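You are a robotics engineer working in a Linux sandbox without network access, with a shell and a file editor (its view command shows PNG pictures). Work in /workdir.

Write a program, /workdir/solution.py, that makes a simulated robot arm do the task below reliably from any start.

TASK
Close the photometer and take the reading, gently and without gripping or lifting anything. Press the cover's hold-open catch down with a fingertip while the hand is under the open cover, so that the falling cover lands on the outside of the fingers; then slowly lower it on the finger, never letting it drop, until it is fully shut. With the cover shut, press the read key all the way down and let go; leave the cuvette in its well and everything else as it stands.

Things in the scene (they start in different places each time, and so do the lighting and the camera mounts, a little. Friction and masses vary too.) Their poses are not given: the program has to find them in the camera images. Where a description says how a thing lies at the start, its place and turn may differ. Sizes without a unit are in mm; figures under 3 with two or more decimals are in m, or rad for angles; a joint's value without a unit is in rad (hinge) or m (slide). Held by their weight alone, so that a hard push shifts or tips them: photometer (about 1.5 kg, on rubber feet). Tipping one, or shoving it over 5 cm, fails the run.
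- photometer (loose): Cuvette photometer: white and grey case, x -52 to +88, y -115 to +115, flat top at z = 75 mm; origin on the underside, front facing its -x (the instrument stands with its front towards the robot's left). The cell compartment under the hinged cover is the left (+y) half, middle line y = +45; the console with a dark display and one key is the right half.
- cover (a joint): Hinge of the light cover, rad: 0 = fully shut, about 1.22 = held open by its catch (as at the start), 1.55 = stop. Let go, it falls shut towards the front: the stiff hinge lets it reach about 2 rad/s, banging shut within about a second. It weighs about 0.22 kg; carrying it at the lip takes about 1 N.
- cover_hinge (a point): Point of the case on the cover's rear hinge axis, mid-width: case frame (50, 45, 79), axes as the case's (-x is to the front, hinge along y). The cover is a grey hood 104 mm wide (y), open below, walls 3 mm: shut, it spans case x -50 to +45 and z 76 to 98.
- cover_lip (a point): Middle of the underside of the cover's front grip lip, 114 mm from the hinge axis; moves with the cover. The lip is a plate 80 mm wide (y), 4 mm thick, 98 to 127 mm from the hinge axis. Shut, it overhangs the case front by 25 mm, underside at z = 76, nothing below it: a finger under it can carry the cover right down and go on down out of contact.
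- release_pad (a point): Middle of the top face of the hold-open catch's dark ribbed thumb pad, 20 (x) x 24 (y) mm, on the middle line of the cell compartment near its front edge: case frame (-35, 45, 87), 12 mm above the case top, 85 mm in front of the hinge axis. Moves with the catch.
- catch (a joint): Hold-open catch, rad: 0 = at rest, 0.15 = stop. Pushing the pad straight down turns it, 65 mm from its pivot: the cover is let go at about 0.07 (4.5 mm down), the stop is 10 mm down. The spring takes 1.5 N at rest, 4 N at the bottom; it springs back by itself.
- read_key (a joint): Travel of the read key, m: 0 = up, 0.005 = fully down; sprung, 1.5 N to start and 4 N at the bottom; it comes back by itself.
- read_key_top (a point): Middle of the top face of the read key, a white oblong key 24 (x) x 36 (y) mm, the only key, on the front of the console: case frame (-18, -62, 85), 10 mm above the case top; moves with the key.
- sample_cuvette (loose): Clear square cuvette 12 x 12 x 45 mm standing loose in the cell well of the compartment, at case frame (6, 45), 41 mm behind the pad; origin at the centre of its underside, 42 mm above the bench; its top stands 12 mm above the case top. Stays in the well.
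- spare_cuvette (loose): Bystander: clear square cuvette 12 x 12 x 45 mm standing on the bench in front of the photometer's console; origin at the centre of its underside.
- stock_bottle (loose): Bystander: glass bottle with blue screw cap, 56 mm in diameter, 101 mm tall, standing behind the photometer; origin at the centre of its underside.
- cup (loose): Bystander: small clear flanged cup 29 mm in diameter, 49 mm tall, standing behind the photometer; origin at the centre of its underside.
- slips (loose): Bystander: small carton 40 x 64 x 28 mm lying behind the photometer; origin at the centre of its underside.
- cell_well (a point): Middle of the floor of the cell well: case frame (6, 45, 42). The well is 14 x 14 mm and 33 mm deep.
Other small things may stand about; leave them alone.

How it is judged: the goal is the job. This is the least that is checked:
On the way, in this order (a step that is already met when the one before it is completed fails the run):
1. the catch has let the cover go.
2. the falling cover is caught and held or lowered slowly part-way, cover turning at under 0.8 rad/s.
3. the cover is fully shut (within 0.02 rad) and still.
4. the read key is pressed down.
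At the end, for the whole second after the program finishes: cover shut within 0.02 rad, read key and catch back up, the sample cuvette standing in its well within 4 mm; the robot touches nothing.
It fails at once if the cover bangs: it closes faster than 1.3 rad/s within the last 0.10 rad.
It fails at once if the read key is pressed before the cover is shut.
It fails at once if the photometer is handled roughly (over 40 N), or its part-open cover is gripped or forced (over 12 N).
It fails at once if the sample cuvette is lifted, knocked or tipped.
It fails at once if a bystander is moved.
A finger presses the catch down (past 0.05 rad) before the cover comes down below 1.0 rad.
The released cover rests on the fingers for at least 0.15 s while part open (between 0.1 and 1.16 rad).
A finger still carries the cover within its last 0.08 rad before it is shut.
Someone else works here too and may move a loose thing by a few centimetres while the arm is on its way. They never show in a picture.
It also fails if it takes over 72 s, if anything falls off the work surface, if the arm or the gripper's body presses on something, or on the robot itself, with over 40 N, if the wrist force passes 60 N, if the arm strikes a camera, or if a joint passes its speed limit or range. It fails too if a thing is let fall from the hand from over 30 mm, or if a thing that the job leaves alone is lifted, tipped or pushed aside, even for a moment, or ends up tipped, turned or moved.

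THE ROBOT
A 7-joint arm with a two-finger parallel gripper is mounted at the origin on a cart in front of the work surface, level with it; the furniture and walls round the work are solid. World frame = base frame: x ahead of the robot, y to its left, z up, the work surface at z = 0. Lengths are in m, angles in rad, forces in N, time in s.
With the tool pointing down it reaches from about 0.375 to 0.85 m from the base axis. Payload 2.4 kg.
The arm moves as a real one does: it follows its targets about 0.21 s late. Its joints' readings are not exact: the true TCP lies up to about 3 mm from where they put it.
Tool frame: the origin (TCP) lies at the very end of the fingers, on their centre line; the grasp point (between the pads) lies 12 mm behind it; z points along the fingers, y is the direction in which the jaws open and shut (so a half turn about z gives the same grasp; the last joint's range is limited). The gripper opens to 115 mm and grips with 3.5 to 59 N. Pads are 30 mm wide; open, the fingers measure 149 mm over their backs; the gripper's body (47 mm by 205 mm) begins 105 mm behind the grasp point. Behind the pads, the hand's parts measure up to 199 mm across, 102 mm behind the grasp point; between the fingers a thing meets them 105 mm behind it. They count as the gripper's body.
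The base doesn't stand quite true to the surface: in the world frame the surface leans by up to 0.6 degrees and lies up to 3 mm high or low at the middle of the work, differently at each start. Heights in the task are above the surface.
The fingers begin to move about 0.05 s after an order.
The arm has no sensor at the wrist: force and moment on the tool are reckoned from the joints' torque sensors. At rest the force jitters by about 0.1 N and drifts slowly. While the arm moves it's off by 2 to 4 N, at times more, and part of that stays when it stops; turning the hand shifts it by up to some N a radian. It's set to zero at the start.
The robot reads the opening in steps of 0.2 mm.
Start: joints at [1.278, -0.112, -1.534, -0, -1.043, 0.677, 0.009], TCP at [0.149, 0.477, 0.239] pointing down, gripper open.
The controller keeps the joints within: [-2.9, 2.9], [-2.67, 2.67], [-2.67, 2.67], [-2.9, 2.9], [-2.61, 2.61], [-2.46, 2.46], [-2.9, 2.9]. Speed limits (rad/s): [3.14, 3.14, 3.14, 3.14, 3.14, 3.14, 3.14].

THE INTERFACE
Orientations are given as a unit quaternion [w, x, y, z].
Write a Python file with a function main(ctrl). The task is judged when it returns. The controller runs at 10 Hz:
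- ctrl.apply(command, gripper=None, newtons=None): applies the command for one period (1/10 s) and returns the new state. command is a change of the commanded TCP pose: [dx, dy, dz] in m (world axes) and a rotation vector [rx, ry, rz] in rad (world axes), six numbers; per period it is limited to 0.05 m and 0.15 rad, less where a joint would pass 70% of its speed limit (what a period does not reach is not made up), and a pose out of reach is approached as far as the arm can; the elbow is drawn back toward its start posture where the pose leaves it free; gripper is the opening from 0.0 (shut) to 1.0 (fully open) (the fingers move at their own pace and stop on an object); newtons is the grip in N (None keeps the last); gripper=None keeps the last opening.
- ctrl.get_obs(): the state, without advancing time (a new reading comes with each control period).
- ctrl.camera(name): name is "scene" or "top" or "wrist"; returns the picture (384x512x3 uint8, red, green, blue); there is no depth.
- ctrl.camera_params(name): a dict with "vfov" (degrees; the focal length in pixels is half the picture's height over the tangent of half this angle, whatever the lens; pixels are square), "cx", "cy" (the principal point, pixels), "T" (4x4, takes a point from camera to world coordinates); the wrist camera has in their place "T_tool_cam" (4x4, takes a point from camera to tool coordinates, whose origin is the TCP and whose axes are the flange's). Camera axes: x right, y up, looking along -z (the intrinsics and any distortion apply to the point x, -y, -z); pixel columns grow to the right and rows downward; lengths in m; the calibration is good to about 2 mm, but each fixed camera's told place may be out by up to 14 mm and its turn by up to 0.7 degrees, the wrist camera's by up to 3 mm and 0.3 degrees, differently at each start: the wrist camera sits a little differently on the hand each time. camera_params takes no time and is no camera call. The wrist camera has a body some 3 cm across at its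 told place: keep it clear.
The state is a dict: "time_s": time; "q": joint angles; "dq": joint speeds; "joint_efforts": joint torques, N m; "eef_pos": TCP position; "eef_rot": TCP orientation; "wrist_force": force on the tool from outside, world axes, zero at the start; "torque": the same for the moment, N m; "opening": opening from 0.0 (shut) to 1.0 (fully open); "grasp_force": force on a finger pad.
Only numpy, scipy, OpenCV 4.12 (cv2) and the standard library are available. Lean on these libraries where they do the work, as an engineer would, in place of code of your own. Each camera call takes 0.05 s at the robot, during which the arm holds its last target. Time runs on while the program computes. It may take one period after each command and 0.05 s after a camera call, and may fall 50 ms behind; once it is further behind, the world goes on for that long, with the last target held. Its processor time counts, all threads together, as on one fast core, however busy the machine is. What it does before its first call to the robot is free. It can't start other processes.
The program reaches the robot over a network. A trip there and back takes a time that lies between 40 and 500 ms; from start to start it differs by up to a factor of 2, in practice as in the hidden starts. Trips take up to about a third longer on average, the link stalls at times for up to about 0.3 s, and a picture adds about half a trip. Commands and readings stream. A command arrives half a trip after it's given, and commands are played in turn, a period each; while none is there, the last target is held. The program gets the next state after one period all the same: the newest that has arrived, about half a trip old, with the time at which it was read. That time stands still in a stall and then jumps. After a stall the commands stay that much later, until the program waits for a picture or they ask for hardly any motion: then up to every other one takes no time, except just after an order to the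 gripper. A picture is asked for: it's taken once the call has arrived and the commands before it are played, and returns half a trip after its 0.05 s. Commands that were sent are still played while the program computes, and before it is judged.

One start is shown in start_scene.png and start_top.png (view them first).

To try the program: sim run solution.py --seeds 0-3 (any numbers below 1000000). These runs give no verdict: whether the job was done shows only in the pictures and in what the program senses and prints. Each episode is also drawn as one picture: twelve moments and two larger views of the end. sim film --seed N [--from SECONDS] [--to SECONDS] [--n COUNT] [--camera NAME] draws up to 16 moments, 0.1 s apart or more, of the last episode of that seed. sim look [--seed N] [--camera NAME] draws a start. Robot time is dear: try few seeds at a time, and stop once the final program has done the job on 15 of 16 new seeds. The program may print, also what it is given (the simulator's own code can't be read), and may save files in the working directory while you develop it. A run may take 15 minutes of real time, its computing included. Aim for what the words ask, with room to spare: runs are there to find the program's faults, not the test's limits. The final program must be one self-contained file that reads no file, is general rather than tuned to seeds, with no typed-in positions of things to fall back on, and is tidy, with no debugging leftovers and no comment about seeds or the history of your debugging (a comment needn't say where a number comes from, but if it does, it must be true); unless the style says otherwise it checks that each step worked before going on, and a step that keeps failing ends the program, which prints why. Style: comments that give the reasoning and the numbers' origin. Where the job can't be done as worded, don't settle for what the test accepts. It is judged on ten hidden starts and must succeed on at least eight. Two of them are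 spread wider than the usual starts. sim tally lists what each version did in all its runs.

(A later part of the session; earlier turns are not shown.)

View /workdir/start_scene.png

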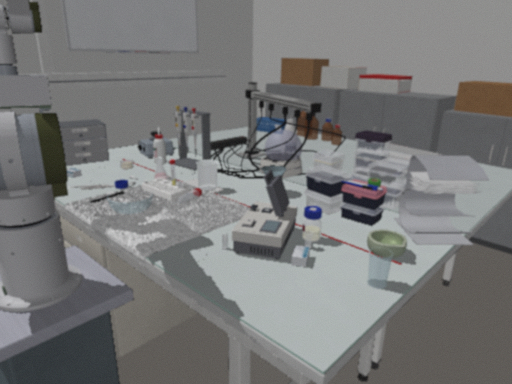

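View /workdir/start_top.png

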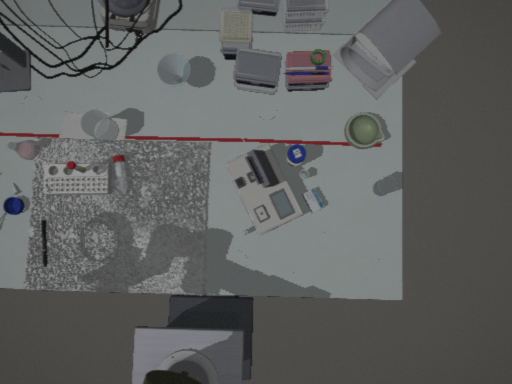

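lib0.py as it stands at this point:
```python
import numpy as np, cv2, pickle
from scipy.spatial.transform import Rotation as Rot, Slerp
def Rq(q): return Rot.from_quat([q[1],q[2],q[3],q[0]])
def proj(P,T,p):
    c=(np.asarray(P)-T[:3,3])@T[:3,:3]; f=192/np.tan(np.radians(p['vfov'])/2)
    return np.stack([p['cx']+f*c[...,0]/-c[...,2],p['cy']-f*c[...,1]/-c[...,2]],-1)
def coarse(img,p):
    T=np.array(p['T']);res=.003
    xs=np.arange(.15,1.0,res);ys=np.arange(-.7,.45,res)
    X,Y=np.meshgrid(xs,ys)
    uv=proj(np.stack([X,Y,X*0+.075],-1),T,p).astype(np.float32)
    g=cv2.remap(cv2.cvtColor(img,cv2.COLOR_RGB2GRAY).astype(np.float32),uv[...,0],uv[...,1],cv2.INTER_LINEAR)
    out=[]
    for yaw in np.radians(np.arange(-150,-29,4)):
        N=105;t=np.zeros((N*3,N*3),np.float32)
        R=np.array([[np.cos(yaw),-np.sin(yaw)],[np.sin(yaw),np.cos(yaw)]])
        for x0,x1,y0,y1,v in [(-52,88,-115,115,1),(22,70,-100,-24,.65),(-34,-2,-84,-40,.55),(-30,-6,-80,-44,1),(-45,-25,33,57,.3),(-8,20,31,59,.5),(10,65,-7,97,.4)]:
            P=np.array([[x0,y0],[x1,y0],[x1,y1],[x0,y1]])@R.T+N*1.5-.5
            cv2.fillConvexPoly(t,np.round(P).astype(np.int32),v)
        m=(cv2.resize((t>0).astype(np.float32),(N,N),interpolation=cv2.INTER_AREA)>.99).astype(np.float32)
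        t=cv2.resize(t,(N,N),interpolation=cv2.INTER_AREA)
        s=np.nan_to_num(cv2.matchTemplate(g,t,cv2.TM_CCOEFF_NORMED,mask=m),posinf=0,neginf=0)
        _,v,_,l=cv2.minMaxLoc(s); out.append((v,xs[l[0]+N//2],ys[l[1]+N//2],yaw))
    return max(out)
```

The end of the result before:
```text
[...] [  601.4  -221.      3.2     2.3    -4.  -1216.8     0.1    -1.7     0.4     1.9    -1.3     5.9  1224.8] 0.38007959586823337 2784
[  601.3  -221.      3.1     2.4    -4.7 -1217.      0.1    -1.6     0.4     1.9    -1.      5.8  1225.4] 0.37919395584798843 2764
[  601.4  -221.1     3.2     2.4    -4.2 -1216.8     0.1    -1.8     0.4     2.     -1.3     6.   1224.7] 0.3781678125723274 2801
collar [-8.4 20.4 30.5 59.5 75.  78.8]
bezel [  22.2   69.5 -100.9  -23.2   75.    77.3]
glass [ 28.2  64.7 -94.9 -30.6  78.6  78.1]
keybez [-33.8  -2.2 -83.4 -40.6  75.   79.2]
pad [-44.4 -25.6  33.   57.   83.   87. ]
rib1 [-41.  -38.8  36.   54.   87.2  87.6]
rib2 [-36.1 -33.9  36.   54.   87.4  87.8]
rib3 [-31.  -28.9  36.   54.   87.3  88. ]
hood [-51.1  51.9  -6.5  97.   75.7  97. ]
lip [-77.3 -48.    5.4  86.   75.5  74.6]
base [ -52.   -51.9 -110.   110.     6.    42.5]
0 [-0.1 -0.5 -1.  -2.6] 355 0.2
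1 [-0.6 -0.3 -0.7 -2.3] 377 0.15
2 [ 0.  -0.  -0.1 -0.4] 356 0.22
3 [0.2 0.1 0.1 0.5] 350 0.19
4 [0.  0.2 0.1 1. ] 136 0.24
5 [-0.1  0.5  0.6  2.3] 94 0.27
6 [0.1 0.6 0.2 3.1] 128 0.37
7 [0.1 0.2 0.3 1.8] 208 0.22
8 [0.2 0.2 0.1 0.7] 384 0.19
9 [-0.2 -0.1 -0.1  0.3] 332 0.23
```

```bash
cd /workdir; for s in $(seq 10 49); do sim look --seed $s --camera top >/dev/null; done; OMP_NUM_THREADS=1 python3 -c "
from lib0 import *
import glob
D=pickle.load(open('d/p_0.43533.pkl','rb'))
fs=sorted(glob.glob('pics/look_*.png'),key=lambda s:int(s[10:-4]))
for i,f in enumerate(fs):
  v,x,y,w=coarse(cv2.imread(f)[:,:,::-1].copy(),D['top'][1]); print(i+2,np.round([v,x,y,np.degrees(w)],2),np.round(np.array([x,y,0])+Rot.from_euler('z',w).apply([-.228,.045,0]),2))
a=D['top'][0][90:290,0:170,::-1];b=D['scene'][0][70:270,70:240,::-1]
cv2.imwrite('z.png',cv2.resize(np.hstack([a,b]),None,fx=5,fy=5,interpolation=cv2.INTER_CUBIC))
"
```

View /workdir/z.png

```text
2 [   0.76    0.63   -0.26 -110.  ] [ 0.75 -0.07  0.  ]
3 [  0.89   0.54  -0.18 -70.  ] [0.51 0.05 0.  ]
4 [  0.84   0.62  -0.11 -86.  ] [0.65 0.12 0.  ]
5 [  0.8    0.59  -0.09 -86.  ] [0.62 0.14 0.  ]
6 [  0.88   0.63  -0.2  -86.  ] [0.66 0.03 0.  ]
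7 [ 8.3e-01  6.4e-01 -9.0e-02 -1.1e+02] [0.76 0.11 0.  ]
8 [ 8.2e-01  5.3e-01  1.0e-02 -6.2e+01] [0.46 0.23 0.  ]
9 [  0.83   0.64  -0.18 -66.  ] [0.59 0.04 0.  ]
10 [  0.83   0.56  -0.22 -74.  ] [0.54 0.01 0.  ]
11 [   0.82    0.52   -0.19 -114.  ] [ 0.66 -0.    0.  ]
12 [ 8.1e-01  6.6e-01 -5.0e-02 -9.8e+01] [0.73 0.16 0.  ]
13 [ 7.4e-01  6.8e-01  5.0e-02 -9.0e+01] [0.72 0.28 0.  ]
14 [  0.85   0.53  -0.26 -54.  ] [ 0.43 -0.05  0.  ]
15 [  0.75   0.68   0.   -90.  ] [0.72 0.23 0.  ]
16 [  0.88   0.51  -0.17 -74.  ] [0.49 0.06 0.  ]
17 [  0.85   0.56  -0.23 -66.  ] [ 0.51 -0.01  0.  ]
18 [  0.79   0.57  -0.09 -86.  ] [0.6  0.14 0.  ]
19 [  0.88   0.56  -0.17 -58.  ] [0.48 0.04 0.  ]
20 [ 6.8e-01  5.6e-01 -7.0e-02 -8.6e+01] [0.59 0.16 0.  ]
21 [  0.81   0.5   -0.15 -70.  ] [0.46 0.08 0.  ]
22 [  0.91   0.55  -0.19 -70.  ] [0.52 0.04 0.  ]
23 [ 7.9e-01  6.2e-01 -8.0e-02 -9.0e+01] [0.67 0.15 0.  ]
24 [  0.87   0.52  -0.23 -98.  ] [ 0.6  -0.01  0.  ]
25 [  0.79   0.55  -0.18 -74.  ] [0.53 0.05 0.  ]
26 [  0.87   0.53  -0.14 -78.  ] [0.52 0.09 0.  ]
27 [  0.8    0.6   -0.18 -66.  ] [0.55 0.04 0.  ]
28 [ 7.5e-01  6.3e-01 -3.0e-02 -9.0e+01] [0.68 0.2  0.  ]
29 [  0.89   0.55  -0.19 -98.  ] [0.63 0.03 0.  ]
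30 [  0.75   0.54  -0.24 -62.  ] [ 0.47 -0.02  0.  ]
31 [  0.79   0.67  -0.09 -62.  ] [0.6  0.13 0.  ]
32 [  0.89   0.57  -0.22 -98.  ] [0.64 0.   0.  ]
33 [  0.87   0.49  -0.19 -74.  ] [0.47 0.04 0.  ]
34 [ 8.1e-01  6.3e-01 -3.0e-02 -8.6e+01] [0.66 0.2  0.  ]
35 [  0.85   0.56  -0.13 -58.  ] [0.48 0.09 0.  ]
36 [  0.9    0.56  -0.21 -86.  ] [0.58 0.02 0.  ]
37 [ 8.4e-01  5.8e-01 -7.0e-02 -7.4e+01] [0.56 0.16 0.  ]
38 [  0.88   0.48  -0.16 -70.  ] [0.45 0.07 0.  ]
39 [  0.84   0.6   -0.13 -78.  ] [0.6 0.1 0. ]
40 [  0.8    0.63  -0.1  -86.  ] [0.66 0.13 0.  ]
41 [ 7.9e-01  6.5e-01  2.0e-02 -7.0e+01] [0.61 0.25 0.  ]
42 [  0.86   0.5   -0.21 -74.  ] [0.48 0.02 0.  ]
43 [  0.86   0.59  -0.2  -82.  ] [0.6  0.03 0.  ]
44 [  0.8    0.46  -0.24 -42.  ] [ 0.32 -0.05  0.  ]
45 [  0.82   0.64  -0.13 -70.  ] [0.6 0.1 0. ]
46 [  0.84   0.56  -0.28 -94.  ] [ 0.62 -0.06  0.  ]
47 [  0.81   0.62  -0.11 -94.  ] [0.68 0.12 0.  ]
48 [  0.82   0.51  -0.07 -46.  ] [0.38 0.13 0.  ]
49 [  0.85   0.63  -0.11 -50.  ] [0.52 0.09 0.  ]
```

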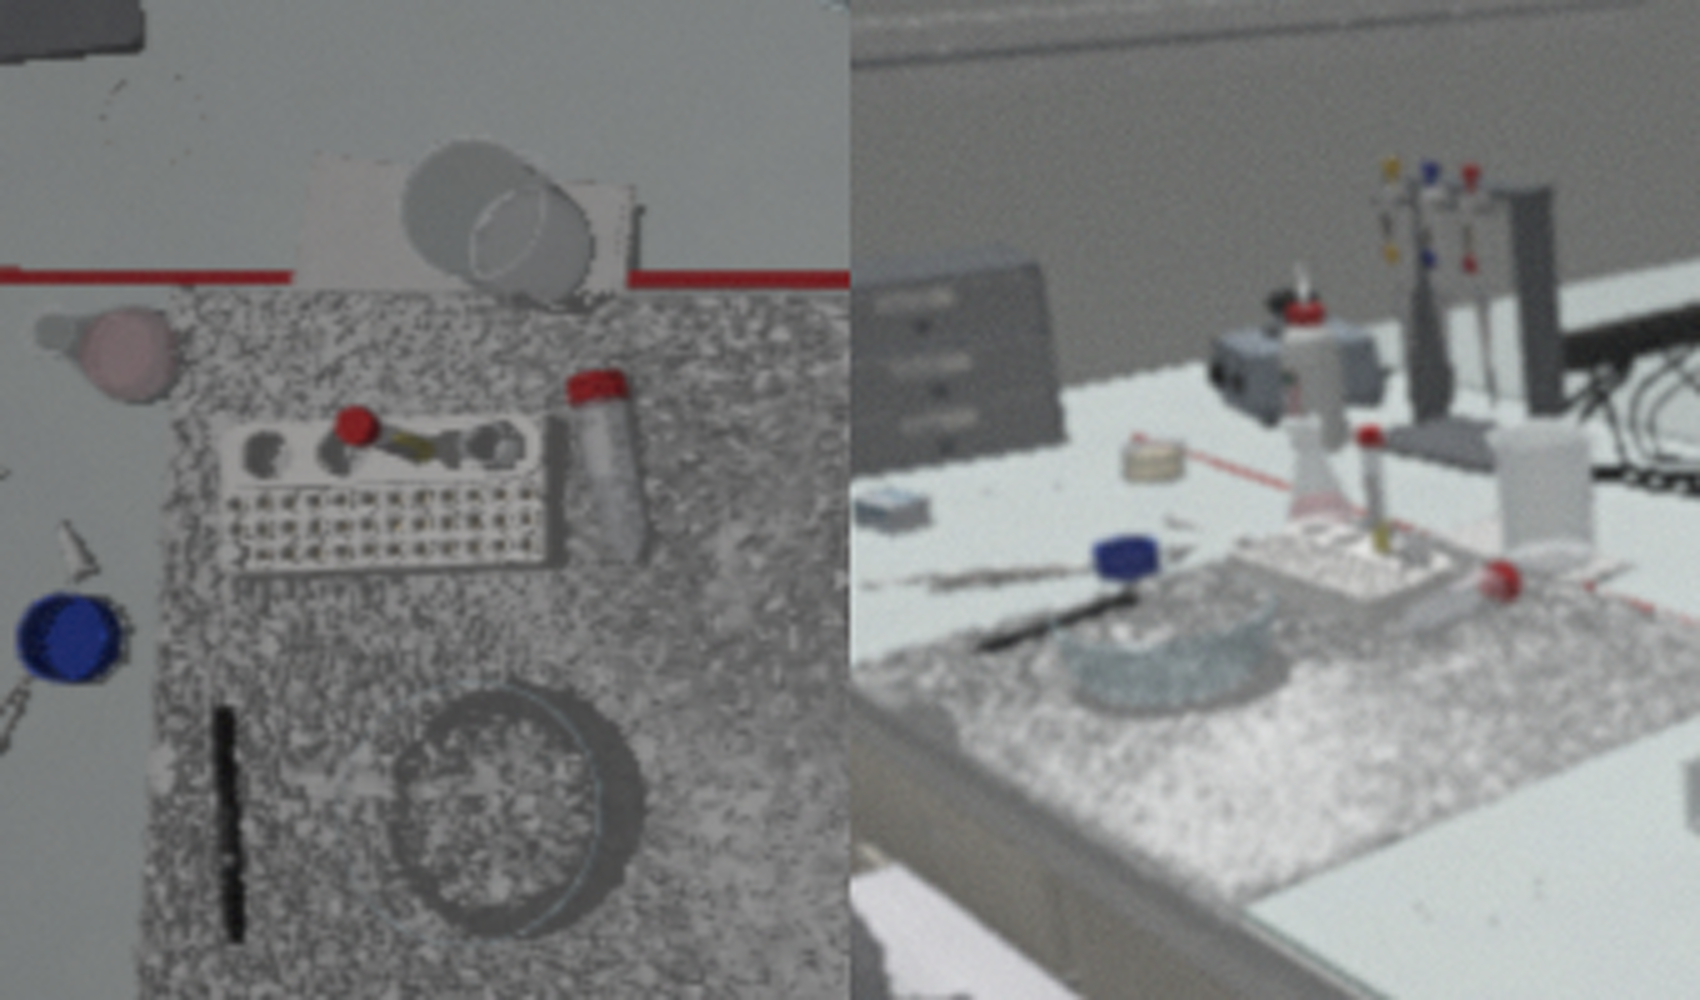

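```bash
cd /workdir; cat > kin.py <<'E'
from lib0 import *
from scipy.optimize import least_squares
np.set_printoptions(suppress=True,precision=2,linewidth=160)
log=pickle.load(open('d/q_0.43533.pkl','rb'))[1][::4]
Q=np.array([l[0]['q'] for l in log]);P=np.array([l[0]['eef_pos'] for l in log]);Rm=Rot.concatenate([Rq(l[0]['eef_rot']) for l in log])
import itertools
def chain(Q,ax):
    R=Rot.identity(len(Q));o=[]
    for i in range(7):R=R*Rot.from_rotvec(Q[:,i:i+1]*ax[i]);o.append(R)
    return o
best=(9,)
for s in itertools.product((1,-1),repeat=6):
    ax=np.eye(3)[[2,1,1,2,1,1,2]]*np.r_[1,s][:,None];E=chain(Q,ax)[-1].inv()*Rm;e=(E*E.mean().inv()).magnitude().max()
    if e<best[0]:best=(e,ax,E.mean())
e,ax,E=best;print(e,ax.sum(1),E.as_rotvec())
def A(Q):
    c=[r.as_matrix() for r in chain(Q,ax)]
    return np.stack([c[0][:,:,2],c[0][:,:,0],c[0][:,:,1],c[1][:,:,2],c[2][:,:,2],c[3][:,:,1],c[4][:,:,2],c[6][:,:,2]],-1)
L=np.linalg.lstsq(A(Q).reshape(-1,8),P.ravel(),rcond=None)[0];print(L*1e3,abs(A(Q)@L-P).max())
q0=np.array([1.278,-0.112,-1.534,0,-1.043,0.677,0.009])
def ik(q,p1,R1,n=40):
    p0=(A(q[None])@L)[0];R0=(chain(q[None],ax)[-1]*E)[0]
    return q
def step(q,p,R):
    Qs=q+np.vstack([np.zeros(7),np.eye(7)*1e-5]);ps=A(Qs)@L;Rs=chain(Qs,ax)[-1]*E
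    J=np.c_[ps[1:]-ps[0],(Rs[1:]*Rs[0].inv()).as_rotvec()].T/1e-5;er=np.r_[p-ps[0],(R*Rs[0].inv()).as_rotvec()]
    Ji=J.T@np.linalg.inv(J@J.T+1e-5*np.eye(6));return q+Ji@er+(np.eye(7)-Ji@J)@(q0-q)*.05,np.linalg.norm(er)
for x,y,w in itertools.product((.44,.7),(-.32,.1),(-35,-80,-115,-130)):
  out=[]
  for pc in ([-78,45,48],[-120,-62,110]):
    q=q0.copy();p1=np.array([x,y,0])+Rot.from_euler('z',w,degrees=True).apply(pc)/1e3
    for s in np.r_[np.linspace(0,1,40),np.ones(10)]:
        R=Rot.from_euler('ZYZ',[73+(w-73)*s,180-38*s,-8*s],degrees=True);q,e=step(q,P[0]+(p1-P[0])*s,R)
    out+=[q,round(e,3)]
  print(x,y,w,*out)
E
OMP_NUM_THREADS=1 python3 kin.py
```

```text
8.39779455446179e-16 [ 1.  1. -1.  1. -1.  1.  1.] [-0. -0. -0.]
[322.19   0.    12.42 324.06 457.42 -16.82 133.78 369.38] 5.689893001203927e-16
0.44 -0.32 -35 [-0.34 -0.96 -2.64 -0.23 -1.08 -0.26  0.24] 0.0 [-1.16 -1.2  -2.59  0.35 -1.3  -0.12 -0.73] 0.0
0.44 -0.32 -80 [ 0.13 -0.09 -2.14 -0.73 -0.85  0.33  1.7 ] 0.0 [ 0.27 -0.59 -2.37 -0.66 -1.1   0.37  1.64] 0.0
0.44 -0.32 -115 [-0.    0.44 -1.52 -0.59 -0.88  0.63  2.  ] 0.0 [ 0.15  0.15 -1.72 -0.54 -1.    0.66  2.08] 0.0
0.44 -0.32 -130 [-0.09  0.62 -1.27 -0.53 -0.88  0.78  2.1 ] 0.0 [ 0.06  0.39 -1.44 -0.47 -0.99  0.8   2.2 ] 0.0
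0.44 0.1 -35 [ 1.14 -0.25 -2.27 -0.67 -0.92  0.41  1.85] 0.0 [ 1.39 -0.73 -2.44 -0.6  -1.25  0.47  1.86] 0.0
0.44 0.1 -80 [ 0.85  0.4  -1.56 -0.5  -0.93  0.7   2.19] 0.0 [ 1.03  0.18 -1.67 -0.43 -1.05  0.76  2.3 ] 0.0
0.44 0.1 -115 [ 0.59  0.7  -1.13 -0.34 -0.91  0.97  2.44] 0.0 [ 0.74  0.6  -1.14 -0.26 -0.98  1.04  2.57] 0.0
0.44 0.1 -130 [ 0.47  0.79 -1.01 -0.26 -0.89  1.07  2.57] 0.0 [ 0.61  0.73 -0.96 -0.18 -0.93  1.16  2.7 ] 0.0
0.7 -0.32 -35 [-0.14  0.02 -2.03 -0.55 -0.6  -0.04  0.73] 0.0 [-0.36 -0.32 -2.16 -0.25 -0.7  -0.04  0.25] 0.0
0.7 -0.32 -80 [ 0.07  0.62 -1.31 -0.71 -0.74  0.49  1.58] 0.0 [ 0.13  0.24 -1.65 -0.69 -0.84  0.45  1.6 ] 0.0
0.7 -0.32 -115 [-0.02  1.22 -0.43 -0.61 -0.54  1.21  1.81] 0.0 [ 0.09  0.87 -0.81 -0.58 -0.78  1.01  1.93] 0.0
0.7 -0.32 -130 [-0.13  1.53 -0.06 -0.57  0.07  1.97  1.92] 0.045 [ 0.03  1.2  -0.35 -0.53 -0.54  1.47  2.03] 0.0
0.7 0.1 -35 [ 0.69  0.28 -1.74 -0.75 -0.74  0.31  1.53] 0.0 [ 0.72 -0.14 -2.05 -0.71 -0.85  0.31  1.46] 0.0
0.7 0.1 -80 [ 0.6   0.96 -0.8  -0.6  -0.72  0.95  1.88] 0.0 [ 0.72  0.66 -1.1  -0.56 -0.87  0.87  1.98] 0.0
0.7 0.1 -115 [ 0.4   1.44 -0.16 -0.46 -0.11  1.91  2.17] 0.066 [ 0.53  1.37 -0.14 -0.44 -0.24  1.92  2.25] 0.0
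0.7 0.1 -130 [ 0.34  1.33 -0.77 -0.31  0.2   1.86  2.62] 0.677 [ 0.44  1.3  -0.28 -0.29 -0.06  2.1   2.49] 0.085
```

```bash
cd /workdir; cat > solution.py <<'E'
"""Close the photometer's cover on the fingers, then press its read key.

The jaws stay shut, so the fingers act as one blunt stick. It leans out over
the instrument's front: the lower edge of its tip (the "heel") presses the
catch, and the cover's lip lands on its upper side. The hand then draws back
and follows the lip's arc until the case takes the cover over.

The top camera finds the instrument roughly. Every contact is aimed with the
wrist camera, from close by and just beforehand: that cancels most of the arm's
own error and notices an instrument that someone has moved meanwhile.

Lengths are in mm (converted at the controller), angles in rad, forces in N.
"""
import itertools
from typing import NamedTuple

import cv2
import numpy as np
from scipy.ndimage import map_coordinates
from scipy.optimize import least_squares
from scipy.spatial.transform import Rotation

# The instrument in the case frame. A box is (x0, x1, y0, y1, z0, z1).
# From the task's description:
HINGE = np.array([50.0, 45.0, 79.0])
PAD_TOP = np.array([-35.0, 45.0, 87.0])
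KEY_TOP = np.array([-18.0, -62.0, 85.0])
LIP_EDGE = np.array([-77.0, 45.0, 76.0])  # lower front edge, cover shut
CASE = (-52, 88, -115, 115, 0, 75)
HOOD = (-50, 45, -7, 97, 76, 98)
LIP = (-77, -48, 5, 85, 76, 80)
PAD = (-45, -25, 33, 57, 75, 87)
KEY = (-30, -6, -80, -44, 75, 85)
CUVETTE = (0, 12, 39, 51, 42, 87)
COVER_OPEN = 1.22
KEY_TRAVEL = 5.0
# Fitted to wrist pictures taken from ten directions, then rounded:
WELL_COLLAR = (-8.4, 20.4, 30.5, 59.5, 75, 78.8)
KEY_BEZEL = (-33.8, -2.2, -83.4, -40.6, 75, 79)
DISPLAY_BEZEL = (22.2, 69.5, -100.9, -23.2, 75, 77.3)
DISPLAY_GLASS = (28.2, 64.7, -94.9, -30.6, 78, 78.1)
PAD_RIBS = [(x - 1.1, x + 1.1, 36, 54, 87.3, 87.8) for x in (-40, -35, -30)]

# The shut fingers in the tool frame: 30 mm wide by the task's description, and
# about as thick at the tip in the wrist picture. The camera is on the -x side.
TIP_CORNERS = np.array([(x, y, 0.0) for x in (-15, 15) for y in (-15, 15)])
HEEL = np.array([15.0, 0.0, 0.0])
# What the hand hides from the wrist camera, with a margin for the mount's error.
HAND_BOXES = [(-20, 20, -22, 22, -117, 4), (-22, 24, -103, 103, -117, -100)]

# Lean from the vertical while handling the cover. More upright, the finger
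# becomes a steep wedge under the lip; flatter, the cover falls further before
# it is caught and the gripper's body, about 125 mm up at its lowest, comes down
# among the glassware. The jaws lie along the hinge to keep that body high.
COVER_LEAN = np.radians(38)
KEY_LEAN = np.radians(20)  # enough that the heel alone touches the key

PERIOD = 0.1
UP = np.array([0.0, 0.0, 1.0])
BUMP_FORCE = 20.0  # well over the force reading's error, half the 40 N allowed
STOP_FORCE = 7.0   # both springs take 4 N at the bottom; more means the stop


class StepFailed(Exception):
    """A step could not be done; the text says why."""


class Pose(NamedTuple):
    """A rigid transform from a local frame to its parent."""
    pos: np.ndarray
    rot: Rotation

    @staticmethod
    def from_matrix(matrix):
        matrix = np.array(matrix)
        return Pose(1000 * matrix[:3, 3], Rotation.from_matrix(matrix[:3, :3]))

    def apply(self, points):
        return np.asarray(points) @ self.rot.as_matrix().T + self.pos

    def inverse(self):
        return Pose(-self.rot.inv().apply(self.pos), self.rot.inv())

    def __matmul__(self, other):
        return Pose(self.apply(other.pos), self.rot * other.rot)


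def level_pose(x, y, z, yaw):
    return Pose(np.array([x, y, z], float), Rotation.from_euler("z", yaw))


def cover_pose(angle):
    """Takes points of the shut cover to where they are at this opening."""
    turn = Rotation.from_euler("y", angle)
    return Pose(HINGE - turn.apply(HINGE), turn)


def box_corners(box):
    return np.array(list(itertools.product(*np.reshape(box, (3, 2)))), float)


# ---------------------------------------------------------------- seeing

class View:
    """A picture with its camera's pose and, for the wrist, the tool's."""

    def __init__(self, image, params, tool=None):
        self.grey = cv2.cvtColor(image, cv2.COLOR_RGB2GRAY).astype(np.float32)
        self.focal = len(image) / 2 / np.tan(np.radians(params["vfov"]) / 2)
        self.centre = np.array([params["cx"], params["cy"]])
        self.clear = np.zeros(self.grey.shape, np.uint8)
        self.clear[4:-4, 4:-4] = 1
        if tool is None:
            self.camera = Pose.from_matrix(params["T"])
        else:
            self.camera = tool @ Pose.from_matrix(params["T_tool_cam"])
            for box in HAND_BOXES:
                corners = self.project(tool.apply(box_corners(box)))
                cv2.fillConvexPoly(self.clear, cv2.convexHull(corners.astype(np.int32)), 0)

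    def project(self, points):
        local = self.camera.inverse().apply(points)
        return self.centre + self.focal * local[..., :2] * (-1, 1) / local[..., 2:]

    def gradient(self, blur):
        """Gradient of log brightness, so that an edge is as strong in the
        hand's shadow as outside it, scaled to read as the height of the step."""
        smooth = cv2.GaussianBlur(np.log(self.grey + 8), (0, 0), blur)
        scale = np.sqrt(2 * np.pi) * blur * self.clear
        return [scale * np.gradient(smooth, axis=axis) for axis in (1, 0)]


def sample(image, pixels, order=1):
    return map_coordinates(image, [pixels[..., 1], pixels[..., 0]], order=order)


def contrast(gradient, pixels, normals, order=1):
    """How much brighter the picture gets along the normals at these pixels."""
    return sum(sample(gradient[i], pixels, order) * normals[..., i] for i in (0, 1))


def edge_score(gradient, pixels, normals, order=1):
    """Mean contrast, capped so that a few hard shadow edges cannot win."""
    return np.clip(contrast(gradient, pixels, normals, order), -0.3, 0.3).mean(-1)


def outline(view, frame, box, blockers, spacing=2.5):
    """Visible points on a box's silhouette, in its frame, with their outward
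    normals in the picture. Blockers are (frame, box) pairs that may hide it."""
    limits = np.reshape(box, (3, 2)).astype(float)
    eye = frame.inverse().apply(view.camera.pos)
    facing = np.column_stack([eye < limits[:, 0], eye > limits[:, 1]])
    points, along = [], []
    for axis, side_a, side_b in itertools.product(range(3), (0, 1), (0, 1)):
        a, b = (axis + 1) % 3, (axis + 2) % 3
        if facing[a, side_a] != facing[b, side_b]:
            # The real corners are rounded, so leave 3 mm out at either end.
            for value in np.arange(limits[axis, 0] + 3, limits[axis, 1] - 3, spacing):
                points.append(np.roll([value, limits[a, side_a], limits[b, side_b]], axis))
                along.append(axis)
    points = np.array(points)
    world = frame.apply(points)
    pixels = view.project(world)
    tangents = view.project(frame.apply(points + np.eye(3)[along])) - pixels
    normals = tangents[:, ::-1] * (1, -1) / np.linalg.norm(tangents, axis=1, keepdims=True)
    outward = pixels - view.project(frame.apply(limits.mean(1)))
    normals *= np.sign((outward * normals).sum(1, keepdims=True))

    seen = sample(view.clear, pixels, order=0) > 0
    for blocker_frame, blocker in blockers:
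        # Slab test of the sight lines, which run from 0 (eye) to 1 (point).
        to_local = blocker_frame.inverse()
        start = to_local.apply(view.camera.pos)
        cuts = (np.reshape(blocker, (3, 2)).T[:, None] - start) / (to_local.apply(world) - start)
        enter, leave = cuts.min(0).max(1), cuts.max(0).min(1)
        seen &= (enter > leave) | (enter > 1)
    return points[seen], normals[seen]


def case_marks(view, case, cover_angle, spacing=2.5):
    """Visible edges of the marks on the case top; normals point dark to light.
    The case's own outline is no use: it is white on a pale bench."""
    cover = case @ cover_pose(cover_angle)
    blockers = [(cover, HOOD), (cover, LIP), (case, KEY), (case, PAD), (case, CUVETTE)]
    points, normals = [], []
    for box in [WELL_COLLAR, KEY_BEZEL, DISPLAY_BEZEL, DISPLAY_GLASS] + PAD_RIBS:
        edge, outward = outline(view, case, box, blockers, spacing)
        points.append(edge)
        normals.append(-outward if box is DISPLAY_GLASS else outward)
    return np.vstack(points), np.vstack(normals)


def find_roughly(view):
    """Case pose from the top camera, good to a centimetre or two: correlate a
    plan drawing with the picture resampled on the plane of the case top."""
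    cell, size = 3, 105  # a cell is about a pixel; 105 hold the case at any turn
    xs, ys = np.arange(150, 1020, cell), np.arange(-700, 500, cell)
    plan = np.stack(np.broadcast_arrays(xs, ys[:, None], CASE[5]), -1)
    picture = sample(view.grey, view.project(plan))
    # Rough brightness of each part as a share of the white case's.
    parts = [(box_corners(box), shade) for box, shade in [
        (CASE, 1), (DISPLAY_BEZEL, 0.65), (KEY_BEZEL, 0.55), (KEY, 1),
        (PAD, 0.3), (WELL_COLLAR, 0.5)]]
    parts.append((cover_pose(COVER_OPEN).apply(box_corners(HOOD)), 0.4))

    def shrink(drawing):
        return cv2.resize(np.float32(drawing), (size, size), interpolation=cv2.INTER_AREA)

    matches = []
    # The front faces the robot's left (yaw -90 degrees), give or take a lot.
    for yaw in np.radians(np.arange(-162, -13, 4)):
        to_drawing = level_pose((size * cell - 1) / 2, (size * cell - 1) / 2, 0, yaw)
        drawing = np.zeros((size * cell, size * cell), np.float32)
        for corners, shade in parts:
            corners = np.rint(to_drawing.apply(corners)[:, :2]).astype(np.int32)
            cv2.fillConvexPoly(drawing, cv2.convexHull(corners), shade)
        mask = np.float32(shrink(drawing > 0) > 0.99)
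        scores = cv2.matchTemplate(picture, shrink(drawing), cv2.TM_CCOEFF_NORMED, mask=mask)
        scores[~(np.abs(scores) <= 1)] = 0  # a blank patch has no correlation
        _, score, _, (column, row) = cv2.minMaxLoc(scores)
        matches.append((score, xs[column + size // 2], ys[row + size // 2], yaw))
    score, x, y, yaw = max(matches)
    if score < 0.5:
        raise StepFailed(f"no photometer in the top picture (best match {score:.2f})")
    return level_pose(x, y, 0, yaw)


def fit_case(view, case, cover_angle):
    """Snap the model to the nearby edges. Returns the pose and the share of the
    model's points that lie on an edge. The bench's lean is left out: 0.6 degrees
    make only 1 mm over the 100 mm between the marks and the contacts."""
    gradient = view.gradient(0.8)
    for reach in (6, 3, 2):
        points, normals = case_marks(view, case, cover_angle)
        offsets = np.arange(-reach, reach + 0.1, 0.25)[:, None, None]
        trials = view.project(case.apply(points)) + offsets * normals
        strength = contrast(gradient, trials, normals)
        found = strength.max(0) > 0.1
        if found.sum() < 50:
            return case, 0.0
        edges = trials[strength.argmax(0), np.arange(len(points))]

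        def misses(change):
            pixels = view.project((case @ level_pose(*change)).apply(points))
            return ((pixels - edges) * normals).sum(1)[found]

        fit = least_squares(misses, np.zeros(4), x_scale=(1, 1, 1, 0.01),
                            loss="cauchy", f_scale=reach / 4)
        case = case @ level_pose(*fit.x)
    return case, np.sum(np.abs(fit.fun) < 1) / len(points)


def search_case(view, guess, cover_angle):
    """Best pose on a grid wide enough for a shift of a few centimetres."""
    points, normals = case_marks(view, guess, cover_angle, spacing=6)
    gradient = view.gradient(2.5)
    steps = np.arange(-69, 70, 3)
    shifts = np.array(list(itertools.product(steps, steps, [0])))
    best = []
    for yaw in np.radians(np.arange(-18, 19, 3)):
        turned = level_pose(0, 0, 0, yaw).apply(points)
        pixels = view.project(guess.apply(turned + shifts[:, None]))
        scores = edge_score(gradient, pixels, normals, order=0)
        best.append((scores.max(), *shifts[scores.argmax()], yaw))
    return guess @ level_pose(*max(best)[1:])


def locate(view, guess, cover_angle):
    """Case pose from a wrist picture, or None if the model does not fit it."""
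    case, support = fit_case(view, guess, cover_angle)
    if support < 0.8:
        case, support = fit_case(view, search_case(view, guess, cover_angle), cover_angle)
    # Bench, arm and camera may each be 3 mm out in height; more is a false fit.
    return case if support > 0.6 and abs(case.pos[2]) < 12 else None


def measure_cover(view, case):
    """The opening at which the dark cover's silhouette best fits the picture."""
    def best_of(angles, blur):
        gradient = view.gradient(blur)

        def score(angle):
            cover = case @ cover_pose(angle)
            points, normals = map(np.vstack, zip(outline(view, cover, HOOD, [(cover, LIP)], 6),
                                                 outline(view, cover, LIP, [(cover, HOOD)], 6)))
            if len(points) < 15:
                return 0.0
            return edge_score(gradient, view.project(cover.apply(points)), normals)

        return max(angles, key=score)

    rough = best_of(np.arange(0, 1.55, 0.025), blur=2.5)
    return best_of(rough + np.arange(-0.04, 0.041, 0.005), blur=1.0)


# ---------------------------------------------------------------- moving

class Arm:
    """Absolute, force-guarded moves on top of the controller's relative ones."""

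    def __init__(self, ctrl):
        self.ctrl = ctrl
        self.state = ctrl.get_obs()
        self.target = self.pose()

    def pose(self):
        return Pose(1000 * np.array(self.state["eef_pos"]),
                    Rotation.from_quat(np.roll(self.state["eef_rot"], -1)))

    def step(self, target, guarded=True):
        command = np.r_[(target.pos - self.target.pos) / 1000,
                        (target.rot * self.target.rot.inv()).as_rotvec()]
        self.state = self.ctrl.apply(command, gripper=0.0)
        self.target = target
        force = np.linalg.norm(self.state["wrist_force"])
        if guarded and force > BUMP_FORCE:
            # Give way along the force, so as not to end while pressing on it.
            away = 8 * np.array(self.state["wrist_force"]) / force
            self.move(Pose(self.pose().pos + away, target.rot), guarded=False)
            raise StepFailed(f"the hand met something unexpected ({force:.0f} N)")

    def hold(self, seconds):
        for _ in range(round(seconds / PERIOD)):
            self.step(self.target)

    def follow(self, path, seconds, guarded=True):
        """Run along path(0..1), easing in and out."""
        for phase in np.linspace(0, np.pi, int(np.ceil(seconds / PERIOD)) + 1)[1:]:
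            self.step(path((1 - np.cos(phase)) / 2), guarded)

    def move(self, goal, speed=100.0, guarded=True):
        """Straight move at a mean speed in mm/s. Turning at 0.6 rad/s keeps the
        joints far from the speed at which the controller drops motion."""
        start = self.target
        shift, turn = goal.pos - start.pos, (goal.rot * start.rot.inv()).as_rotvec()
        seconds = max(np.linalg.norm(shift) / speed, np.linalg.norm(turn) / 0.6, 0.4)
        self.follow(lambda s: Pose(start.pos + s * shift, Rotation.from_rotvec(s * turn) * start.rot),
                    seconds, guarded)

    def look(self):
        """Wrist picture with the arm at rest, so that the pose belongs to it."""
        self.hold(0.6)  # about three times the arm's lag
        image = self.ctrl.camera("wrist")
        self.state = self.ctrl.get_obs()
        return View(image, self.ctrl.camera_params("wrist"), self.pose())

    def look_from(self, goal, speed=100.0):
        """Move to a pose in free air, check that the arm got there, and look."""
        for _ in range(3):
            self.move(goal, speed)
            view = self.look()
            # The controller's own target cannot be read, but an arm that rests
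            # in free air is on it; this clears any error in our running sum.
            self.target = self.pose()
            if np.linalg.norm(self.target.pos - goal.pos) < 8:
                return view
        raise StepFailed("the arm cannot reach the pose it needs")


class Hand:
    """Hand poses for one place of the instrument, given in the case frame."""

    def __init__(self, case):
        self.case = case
        # Heading relative to the case. It is never square, so that the lip
        # rides on one finger's outer edge and not across both soft pads. It
        # swings further only to spare the arm a folded or stretched posture.
        self.heading = min(np.radians([12, -12, 20, -20, 28, -28, 35, -35]), key=self.strain)

    @staticmethod
    def attitude(heading, lean):
        """Fingers down and towards the case's rear, camera on their upper side."""
        return Rotation.from_euler("ZY", [heading, np.pi - lean])

    def strain(self, heading):
        """How far the wrist ends up outside 400..800 mm from the base axis. An
        arm model fitted to the joint readings puts the wrist 370 mm behind the
        TCP, and the elbow's limits near 230 and 890 mm."""
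        wrist = LIP_EDGE + self.attitude(heading, COVER_LEAN).apply([0, 0, -370])
        radius = np.linalg.norm(self.case.apply(wrist)[:2])
        return max(400 - radius, radius - 800, 0)

    def heel_at(self, point, lean=COVER_LEAN):
        attitude = self.attitude(self.heading, lean)
        return self.case @ Pose(point - attitude.apply(HEEL), attitude)

    def ramp(self):
        """The finger edge that carries the lip, seen along the hinge: its end
        (the "toe") relative to the heel, and its direction up the finger."""
        attitude = self.attitude(self.heading, COVER_LEAN)
        corners = attitude.apply(TIP_CORNERS - HEEL) * (1, 0, 1)
        upward = attitude.apply([0, 0, -1]) * (1, 0, 1)
        return corners[corners[:, 0].argmax()], upward / np.linalg.norm(upward)

    def carrying(self, angle, overlap):
        """The pose that holds the cover at an angle, its lip resting `overlap`
        mm up the finger from the toe."""
        toe, upward = self.ramp()
        return self.heel_at(cover_pose(angle).apply(LIP_EDGE) - overlap * upward - toe)

    def carried(self, tool):
        """The inverse of carrying(): (angle, overlap) for a pose of the tool."""
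        return least_squares(lambda x: self.carrying(*x).pos - tool.pos, [0.6, 60]).x


def press(arm, hand, top, lean, depth):
    """From about 10 mm above a sprung button, creep down until its stop is felt
    or the heel is `depth` below its top. Returns whether the stop was felt."""
    # At 3 mm/s the lag of arm and link, some 0.3 s, lets the target run on by
    # only 1 mm. The force reading's error depends on the way the joints turn,
    # so its zero is taken during this same descent, before the heel can touch.
    readings = []
    for height in np.arange(10, -depth, -3 * PERIOD):
        before = arm.state["time_s"]
        arm.step(hand.heel_at(top + height * UP, lean))
        while arm.state["time_s"] == before:  # link stalled: don't press blind
            arm.hold(PERIOD)
        force = arm.state["wrist_force"][2]
        if height > 3:
            readings.append(force)
        elif force - np.median(readings[-8:]) > STOP_FORCE:
            return True
    return False


# ---------------------------------------------------------------- the job

def survey(arm):
    """Find the instrument from a height that clears its open cover (200 mm)."""
    rough = find_roughly(View(arm.ctrl.camera("top"), arm.ctrl.camera_params("top")))
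    for height in (250, 330):  # the higher view takes in more of the bench
        view = arm.look_from(Hand(rough).heel_at(np.array([-110, 0, height]), KEY_LEAN), 200)
        case = locate(view, rough, COVER_OPEN)
        if case is not None:
            if arm.state["opening"] > 0.03:
                raise StepFailed("the jaws did not shut")
            return case
    raise StepFailed("the wrist camera does not find the photometer")


def line_up(arm, case, standoff, hover, lean, cover_angle):
    """Bring the heel to `hover` by way of `standoff`, measuring the instrument
    from both. If it has moved in between, draw back and start again."""
    for _ in range(4):
        for point in (standoff, hover):
            view = arm.look_from(Hand(case).heel_at(point, lean))
            seen = locate(view, case, cover_angle)
            if seen is None:
                break
            shift = np.linalg.norm(seen.apply(hover) - case.apply(hover))
            case = seen
            if shift > 6:  # more than the errors of two views explain
                break
        else:
            return Hand(case), view
    raise StepFailed("cannot get a steady fix on the photometer")


def release_cover(arm, case):
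    """Press the catch, so that the cover falls on the leaning fingers."""
    # The catch lets go 4.5 mm down and meets its stop at 10: aim between them,
    # and deeper if the height was misjudged and the cover still stands.
    for depth in (8.5, 11.5, 14.5):
        # The standoff is clear of the open cover even if that comes 50 mm
        # nearer; the hover is short of the pad, so that the camera sees it.
        hand, view = line_up(arm, case, PAD_TOP + (-75, -25, 65), PAD_TOP + (-30, 0, 22),
                             COVER_LEAN, COVER_OPEN)
        case = hand.case
        angle = measure_cover(view, case)
        if angle < 1.0:
            raise StepFailed(f"the cover is not held open ({angle:.2f} rad)")
        arm.move(hand.heel_at(PAD_TOP + 10 * UP), 40)
        press(arm, hand, PAD_TOP, COVER_LEAN, depth)
        arm.hold(0.6)  # with the wait in look(), the second that the fall takes
        angle = measure_cover(arm.look(), case)
        if angle < 1.0:
            print(f"cover released; it rests on the fingers at {angle:.2f} rad")
            return hand
        arm.move(hand.heel_at(PAD_TOP + 10 * UP), 20)
    raise StepFailed("the catch does not let the cover go")


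def lower_cover(arm, hand):
    """Carry the cover down until it is shut, then come out from under its lip."""
    angle, overlap = hand.carried(arm.target)
    # Drawing back along the finger frees the pad and leaves the cover still.
    # With 32 mm left under the lip, the heel then swings clear of the case.
    arm.move(hand.carrying(angle, 32), 20)
    # Finish with the toe in the middle of the lip's 25 mm overhang. The overlap
    # shrinks all the way, so the lip only slides towards the tip and cannot
    # wedge. Going on to -0.1 rad (13 mm) covers the errors in height, and the
    # easing brings the cover home at under 0.15 rad/s.
    final = 12.5 / -hand.ramp()[1][0]
    arm.follow(lambda s: hand.carrying(angle + s * (-0.1 - angle), 32 + s * (final - 32)), 8.0)
    # Out to the front, 20 mm clear of the lip, before rising past it.
    for shift, speed in (((-32, 0, 0), 30), ((0, 0, 90), 80)):
        arm.move(Pose(arm.target.pos + hand.case.rot.apply(shift), arm.target.rot), speed)


def check_shut(view, case):
    angle = measure_cover(view, case)
    if angle > 0.04:  # the 0.02 rad allowed plus as much for the measurement
        raise StepFailed(f"the cover is not shut ({angle:.2f} rad)")


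def take_reading(arm, case):
    """With the cover seen to be shut, press the key to its stop and let go."""
    standoff = KEY_TOP + (-70, 40, 75)
    hand, view = line_up(arm, case, standoff, KEY_TOP + (-35, 10, 35), KEY_LEAN, 0.0)
    check_shut(view, hand.case)
    above = hand.heel_at(KEY_TOP + 10 * UP, KEY_LEAN)
    arm.move(above, 40)
    bottomed = press(arm, hand, KEY_TOP, KEY_LEAN, KEY_TRAVEL + 8)
    arm.hold(0.4)
    depth = KEY_TOP[2] - hand.case.inverse().apply(arm.pose().apply(HEEL))[2]
    arm.move(above, 30)
    view = arm.look_from(hand.heel_at(standoff, KEY_LEAN))
    if not bottomed:
        raise StepFailed(f"felt no stop under the read key, {depth:.1f} mm down")
    check_shut(view, hand.case)
    print(f"cover shut; read key pressed to its stop, {depth:.1f} mm down, and let go")


def main(ctrl):
    arm = Arm(ctrl)
    try:
        hand = release_cover(arm, survey(arm))
        lower_cover(arm, hand)
        take_reading(arm, hand.case)
    except StepFailed as reason:
        print(f"stopped: {reason}")
E
cat > wrap.py <<'E'

import pickle as _pk
_main=main; _L={'st':[],'pics':[],'calls':[]}
def _w(name,fmt):
    f=globals()[name]
    def g(*a,**k):
        t0=_L['c'].get_obs()['time_s'];r=f(*a,**k);print('  %.1f %s %s'%(t0,name,fmt(r,a)));return r
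    globals()[name]=g
_ps=lambda p:'%.1f %.1f %.1f yaw %.1f'%(*p.pos,np.degrees(p.rot.as_rotvec()[2]))
def _f(r,a): _L['calls'].append((len(_L['pics'])-1,'fit',tuple(r[0]),a[2]));return _ps(r[0])+' sup %.2f hd %d'%(r[1],round(np.degrees(Hand(r[0]).heading)))
def _m(r,a): _L['calls'].append((len(_L['pics'])-1,'cov',tuple(a[1]),r));return '%.3f (carry %s)'%(r,np.round(Hand(a[1]).carried(Arm(_L['c']).pose()),2))
_w('find_roughly',lambda r,a:_ps(r));_w('fit_case',_f);_w('measure_cover',_m)
_w('press',lambda r,a:'%s heel %s'%(r,np.round(a[1].case.inverse().apply(a[0].pose().apply(HEEL))-a[2],1)))
class _C:
    def __init__(s,c):s.c=c;s.get_obs=c.get_obs;s.camera_params=c.camera_params
    def apply(s,cmd,**k):o=s.c.apply(cmd,**k);_L['st'].append((o,cmd));return o
    def camera(s,n):i=s.c.camera(n);_L['pics'].append((n,i,s.c.get_obs(),s.c.camera_params(n)));return i
def main(ctrl):
    _L['c']=ctrl
    try:_main(_C(ctrl))
    finally:
        k='%.5f'%ctrl.camera_params('top')['T'][0][3];del _L['c'];Q=np.array([o['q'] for o,_ in _L['st']])
        print('log',k,'joint margin',np.round((np.array([2.9,2.67,2.67,2.9,2.61,2.46,2.9])-abs(Q).max(0)).min(),2),'q3max %.2f'%Q[:,2].max());_pk.dump(_L,open('/workdir/d/r_%s.pkl'%k,'wb'))
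E
cat solution.py wrap.py > dev.py
OMP_NUM_THREADS=1 python3 -c "
from solution import *
import pickle,time
pics,log,wp,c,top,sp=pickle.load(open('d/q_0.43533.pkl','rb'))
r=find_roughly(View(*top));print(r.pos)
for im,o,*_ in pics:
  v=View(im,wp,Pose(o['eef_pos']*1e3,Rotation.from_quat(np.roll(o['eef_rot'],-1))));t=time.process_time()
  c=locate(v,r@level_pose(25,-30,0,.1),1.22);t1=time.process_time()
  print(c and (c.pos.round(1),fit_case(v,c,1.22)[1],measure_cover(v,c)),t1-t,time.process_time()-t1)
for hd in (12,-35):
  h=Hand(level_pose(0,0,0,0));h.heading=np.radians(hd);a,o=h.carried(h.heel_at(PAD_TOP-8*UP));print(a,o);fin=12.5/-h.ramp()[1][0]
  for s in np.linspace(0,1,8): print(round(a+s*(-.1-a),2),h.carrying(a+s*(-.1-a),32+s*(fin-32)).apply(TIP_CORNERS).round().tolist())
"
```

```text
[ 609. -217.    0.]
(array([ 601. , -218.9,    2.7]), np.float64(0.7222222222222222), np.float64(1.225)) 0.47325709399999993 0.124533126
(array([ 599.9, -219.1,    2.7]), np.float64(0.8017241379310345), np.float64(1.215)) 0.22534385300000004 0.1285600389999999
(array([ 600.5, -218.4,    3.9]), np.float64(1.0), np.float64(1.2200000000000002)) 0.2613747710000003 0.13582735499999998
(array([ 600.6, -218.1,    3.5]), np.float64(0.9558011049723757), np.float64(1.215)) 0.32439233000000023 0.13281565200000012
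None 0.021100276000000306 6.779999999650954e-06
None 0.01982978500000021 7.709999999772066e-06
None 0.020168926000000198 5.2199999998059354e-06
None 0.025128140000000077 7.94999999964574e-06
(array([ 600.7, -218. ,    3.4]), np.float64(0.9424778761061947), np.float64(1.2200000000000002)) 0.36246434900000013 0.1289000090000001
(array([ 600.1, -218.9,    3.5]), np.float64(0.988950276243094), np.float64(1.22)) 0.32925622300000024 0.12942325999999982
0.6588978045477504 71.62996219071262
0.66 [[-33.0, 35.0, 129.0], [-39.0, 65.0, 129.0], [-56.0, 30.0, 110.0], [-62.0, 60.0, 110.0]]
0.55 [[-41.0, 35.0, 119.0], [-48.0, 65.0, 119.0], [-64.0, 30.0, 100.0], [-71.0, 60.0, 100.0]]
0.44 [[-49.0, 35.0, 108.0], [-55.0, 65.0, 108.0], [-72.0, 30.0, 89.0], [-78.0, 60.0, 89.0]]
0.33 [[-55.0, 35.0, 96.0], [-61.0, 65.0, 96.0], [-78.0, 30.0, 78.0], [-84.0, 60.0, 78.0]]
0.23 [[-59.0, 35.0, 84.0], [-65.0, 65.0, 84.0], [-82.0, 30.0, 66.0], [-88.0, 60.0, 66.0]]
0.12 [[-62.0, 35.0, 72.0], [-68.0, 65.0, 72.0], [-85.0, 30.0, 53.0], [-91.0, 60.0, 53.0]]
0.01 [[-64.0, 35.0, 59.0], [-70.0, 65.0, 59.0], [-87.0, 30.0, 41.0], [-93.0, 60.0, 41.0]]
-0.1 [[-64.0, 35.0, 47.0], [-70.0, 65.0, 47.0], [-87.0, 30.0, 29.0], [-93.0, 60.0, 29.0]]
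0.720667599092726 74.89438559470496
0.72 [[-47.0, 19.0, 134.0], [-30.0, 44.0, 134.0], [-67.0, 33.0, 115.0], [-50.0, 57.0, 115.0]]
0.6 [[-57.0, 19.0, 123.0], [-40.0, 44.0, 123.0], [-76.0, 33.0, 104.0], [-59.0, 57.0, 104.0]]
0.49 [[-65.0, 19.0, 111.0], [-48.0, 44.0, 111.0], [-84.0, 33.0, 92.0], [-67.0, 57.0, 92.0]]
0.37 [[-72.0, 19.0, 98.0], [-54.0, 44.0, 98.0], [-91.0, 33.0, 80.0], [-74.0, 57.0, 80.0]]
0.25 [[-76.0, 19.0, 85.0], [-59.0, 44.0, 85.0], [-96.0, 33.0, 67.0], [-79.0, 57.0, 67.0]]
0.13 [[-80.0, 19.0, 71.0], [-62.0, 44.0, 71.0], [-99.0, 33.0, 53.0], [-82.0, 57.0, 53.0]]
0.02 [[-81.0, 19.0, 58.0], [-64.0, 44.0, 58.0], [-100.0, 33.0, 39.0], [-83.0, 57.0, 39.0]]
-0.1 [[-81.0, 19.0, 44.0], [-64.0, 44.0, 44.0], [-100.0, 33.0, 25.0], [-83.0, 57.0, 25.0]]
/workdir/solution.py:144: RuntimeWarning: Mean of empty slice.
  return np.clip(contrast(gradient, pixels, normals, order), -0.3, 0.3).mean(-1)
numpy/_core/_methods.py:136: RuntimeWarning: invalid value encountered in divide
  ret = um.true_divide(
```

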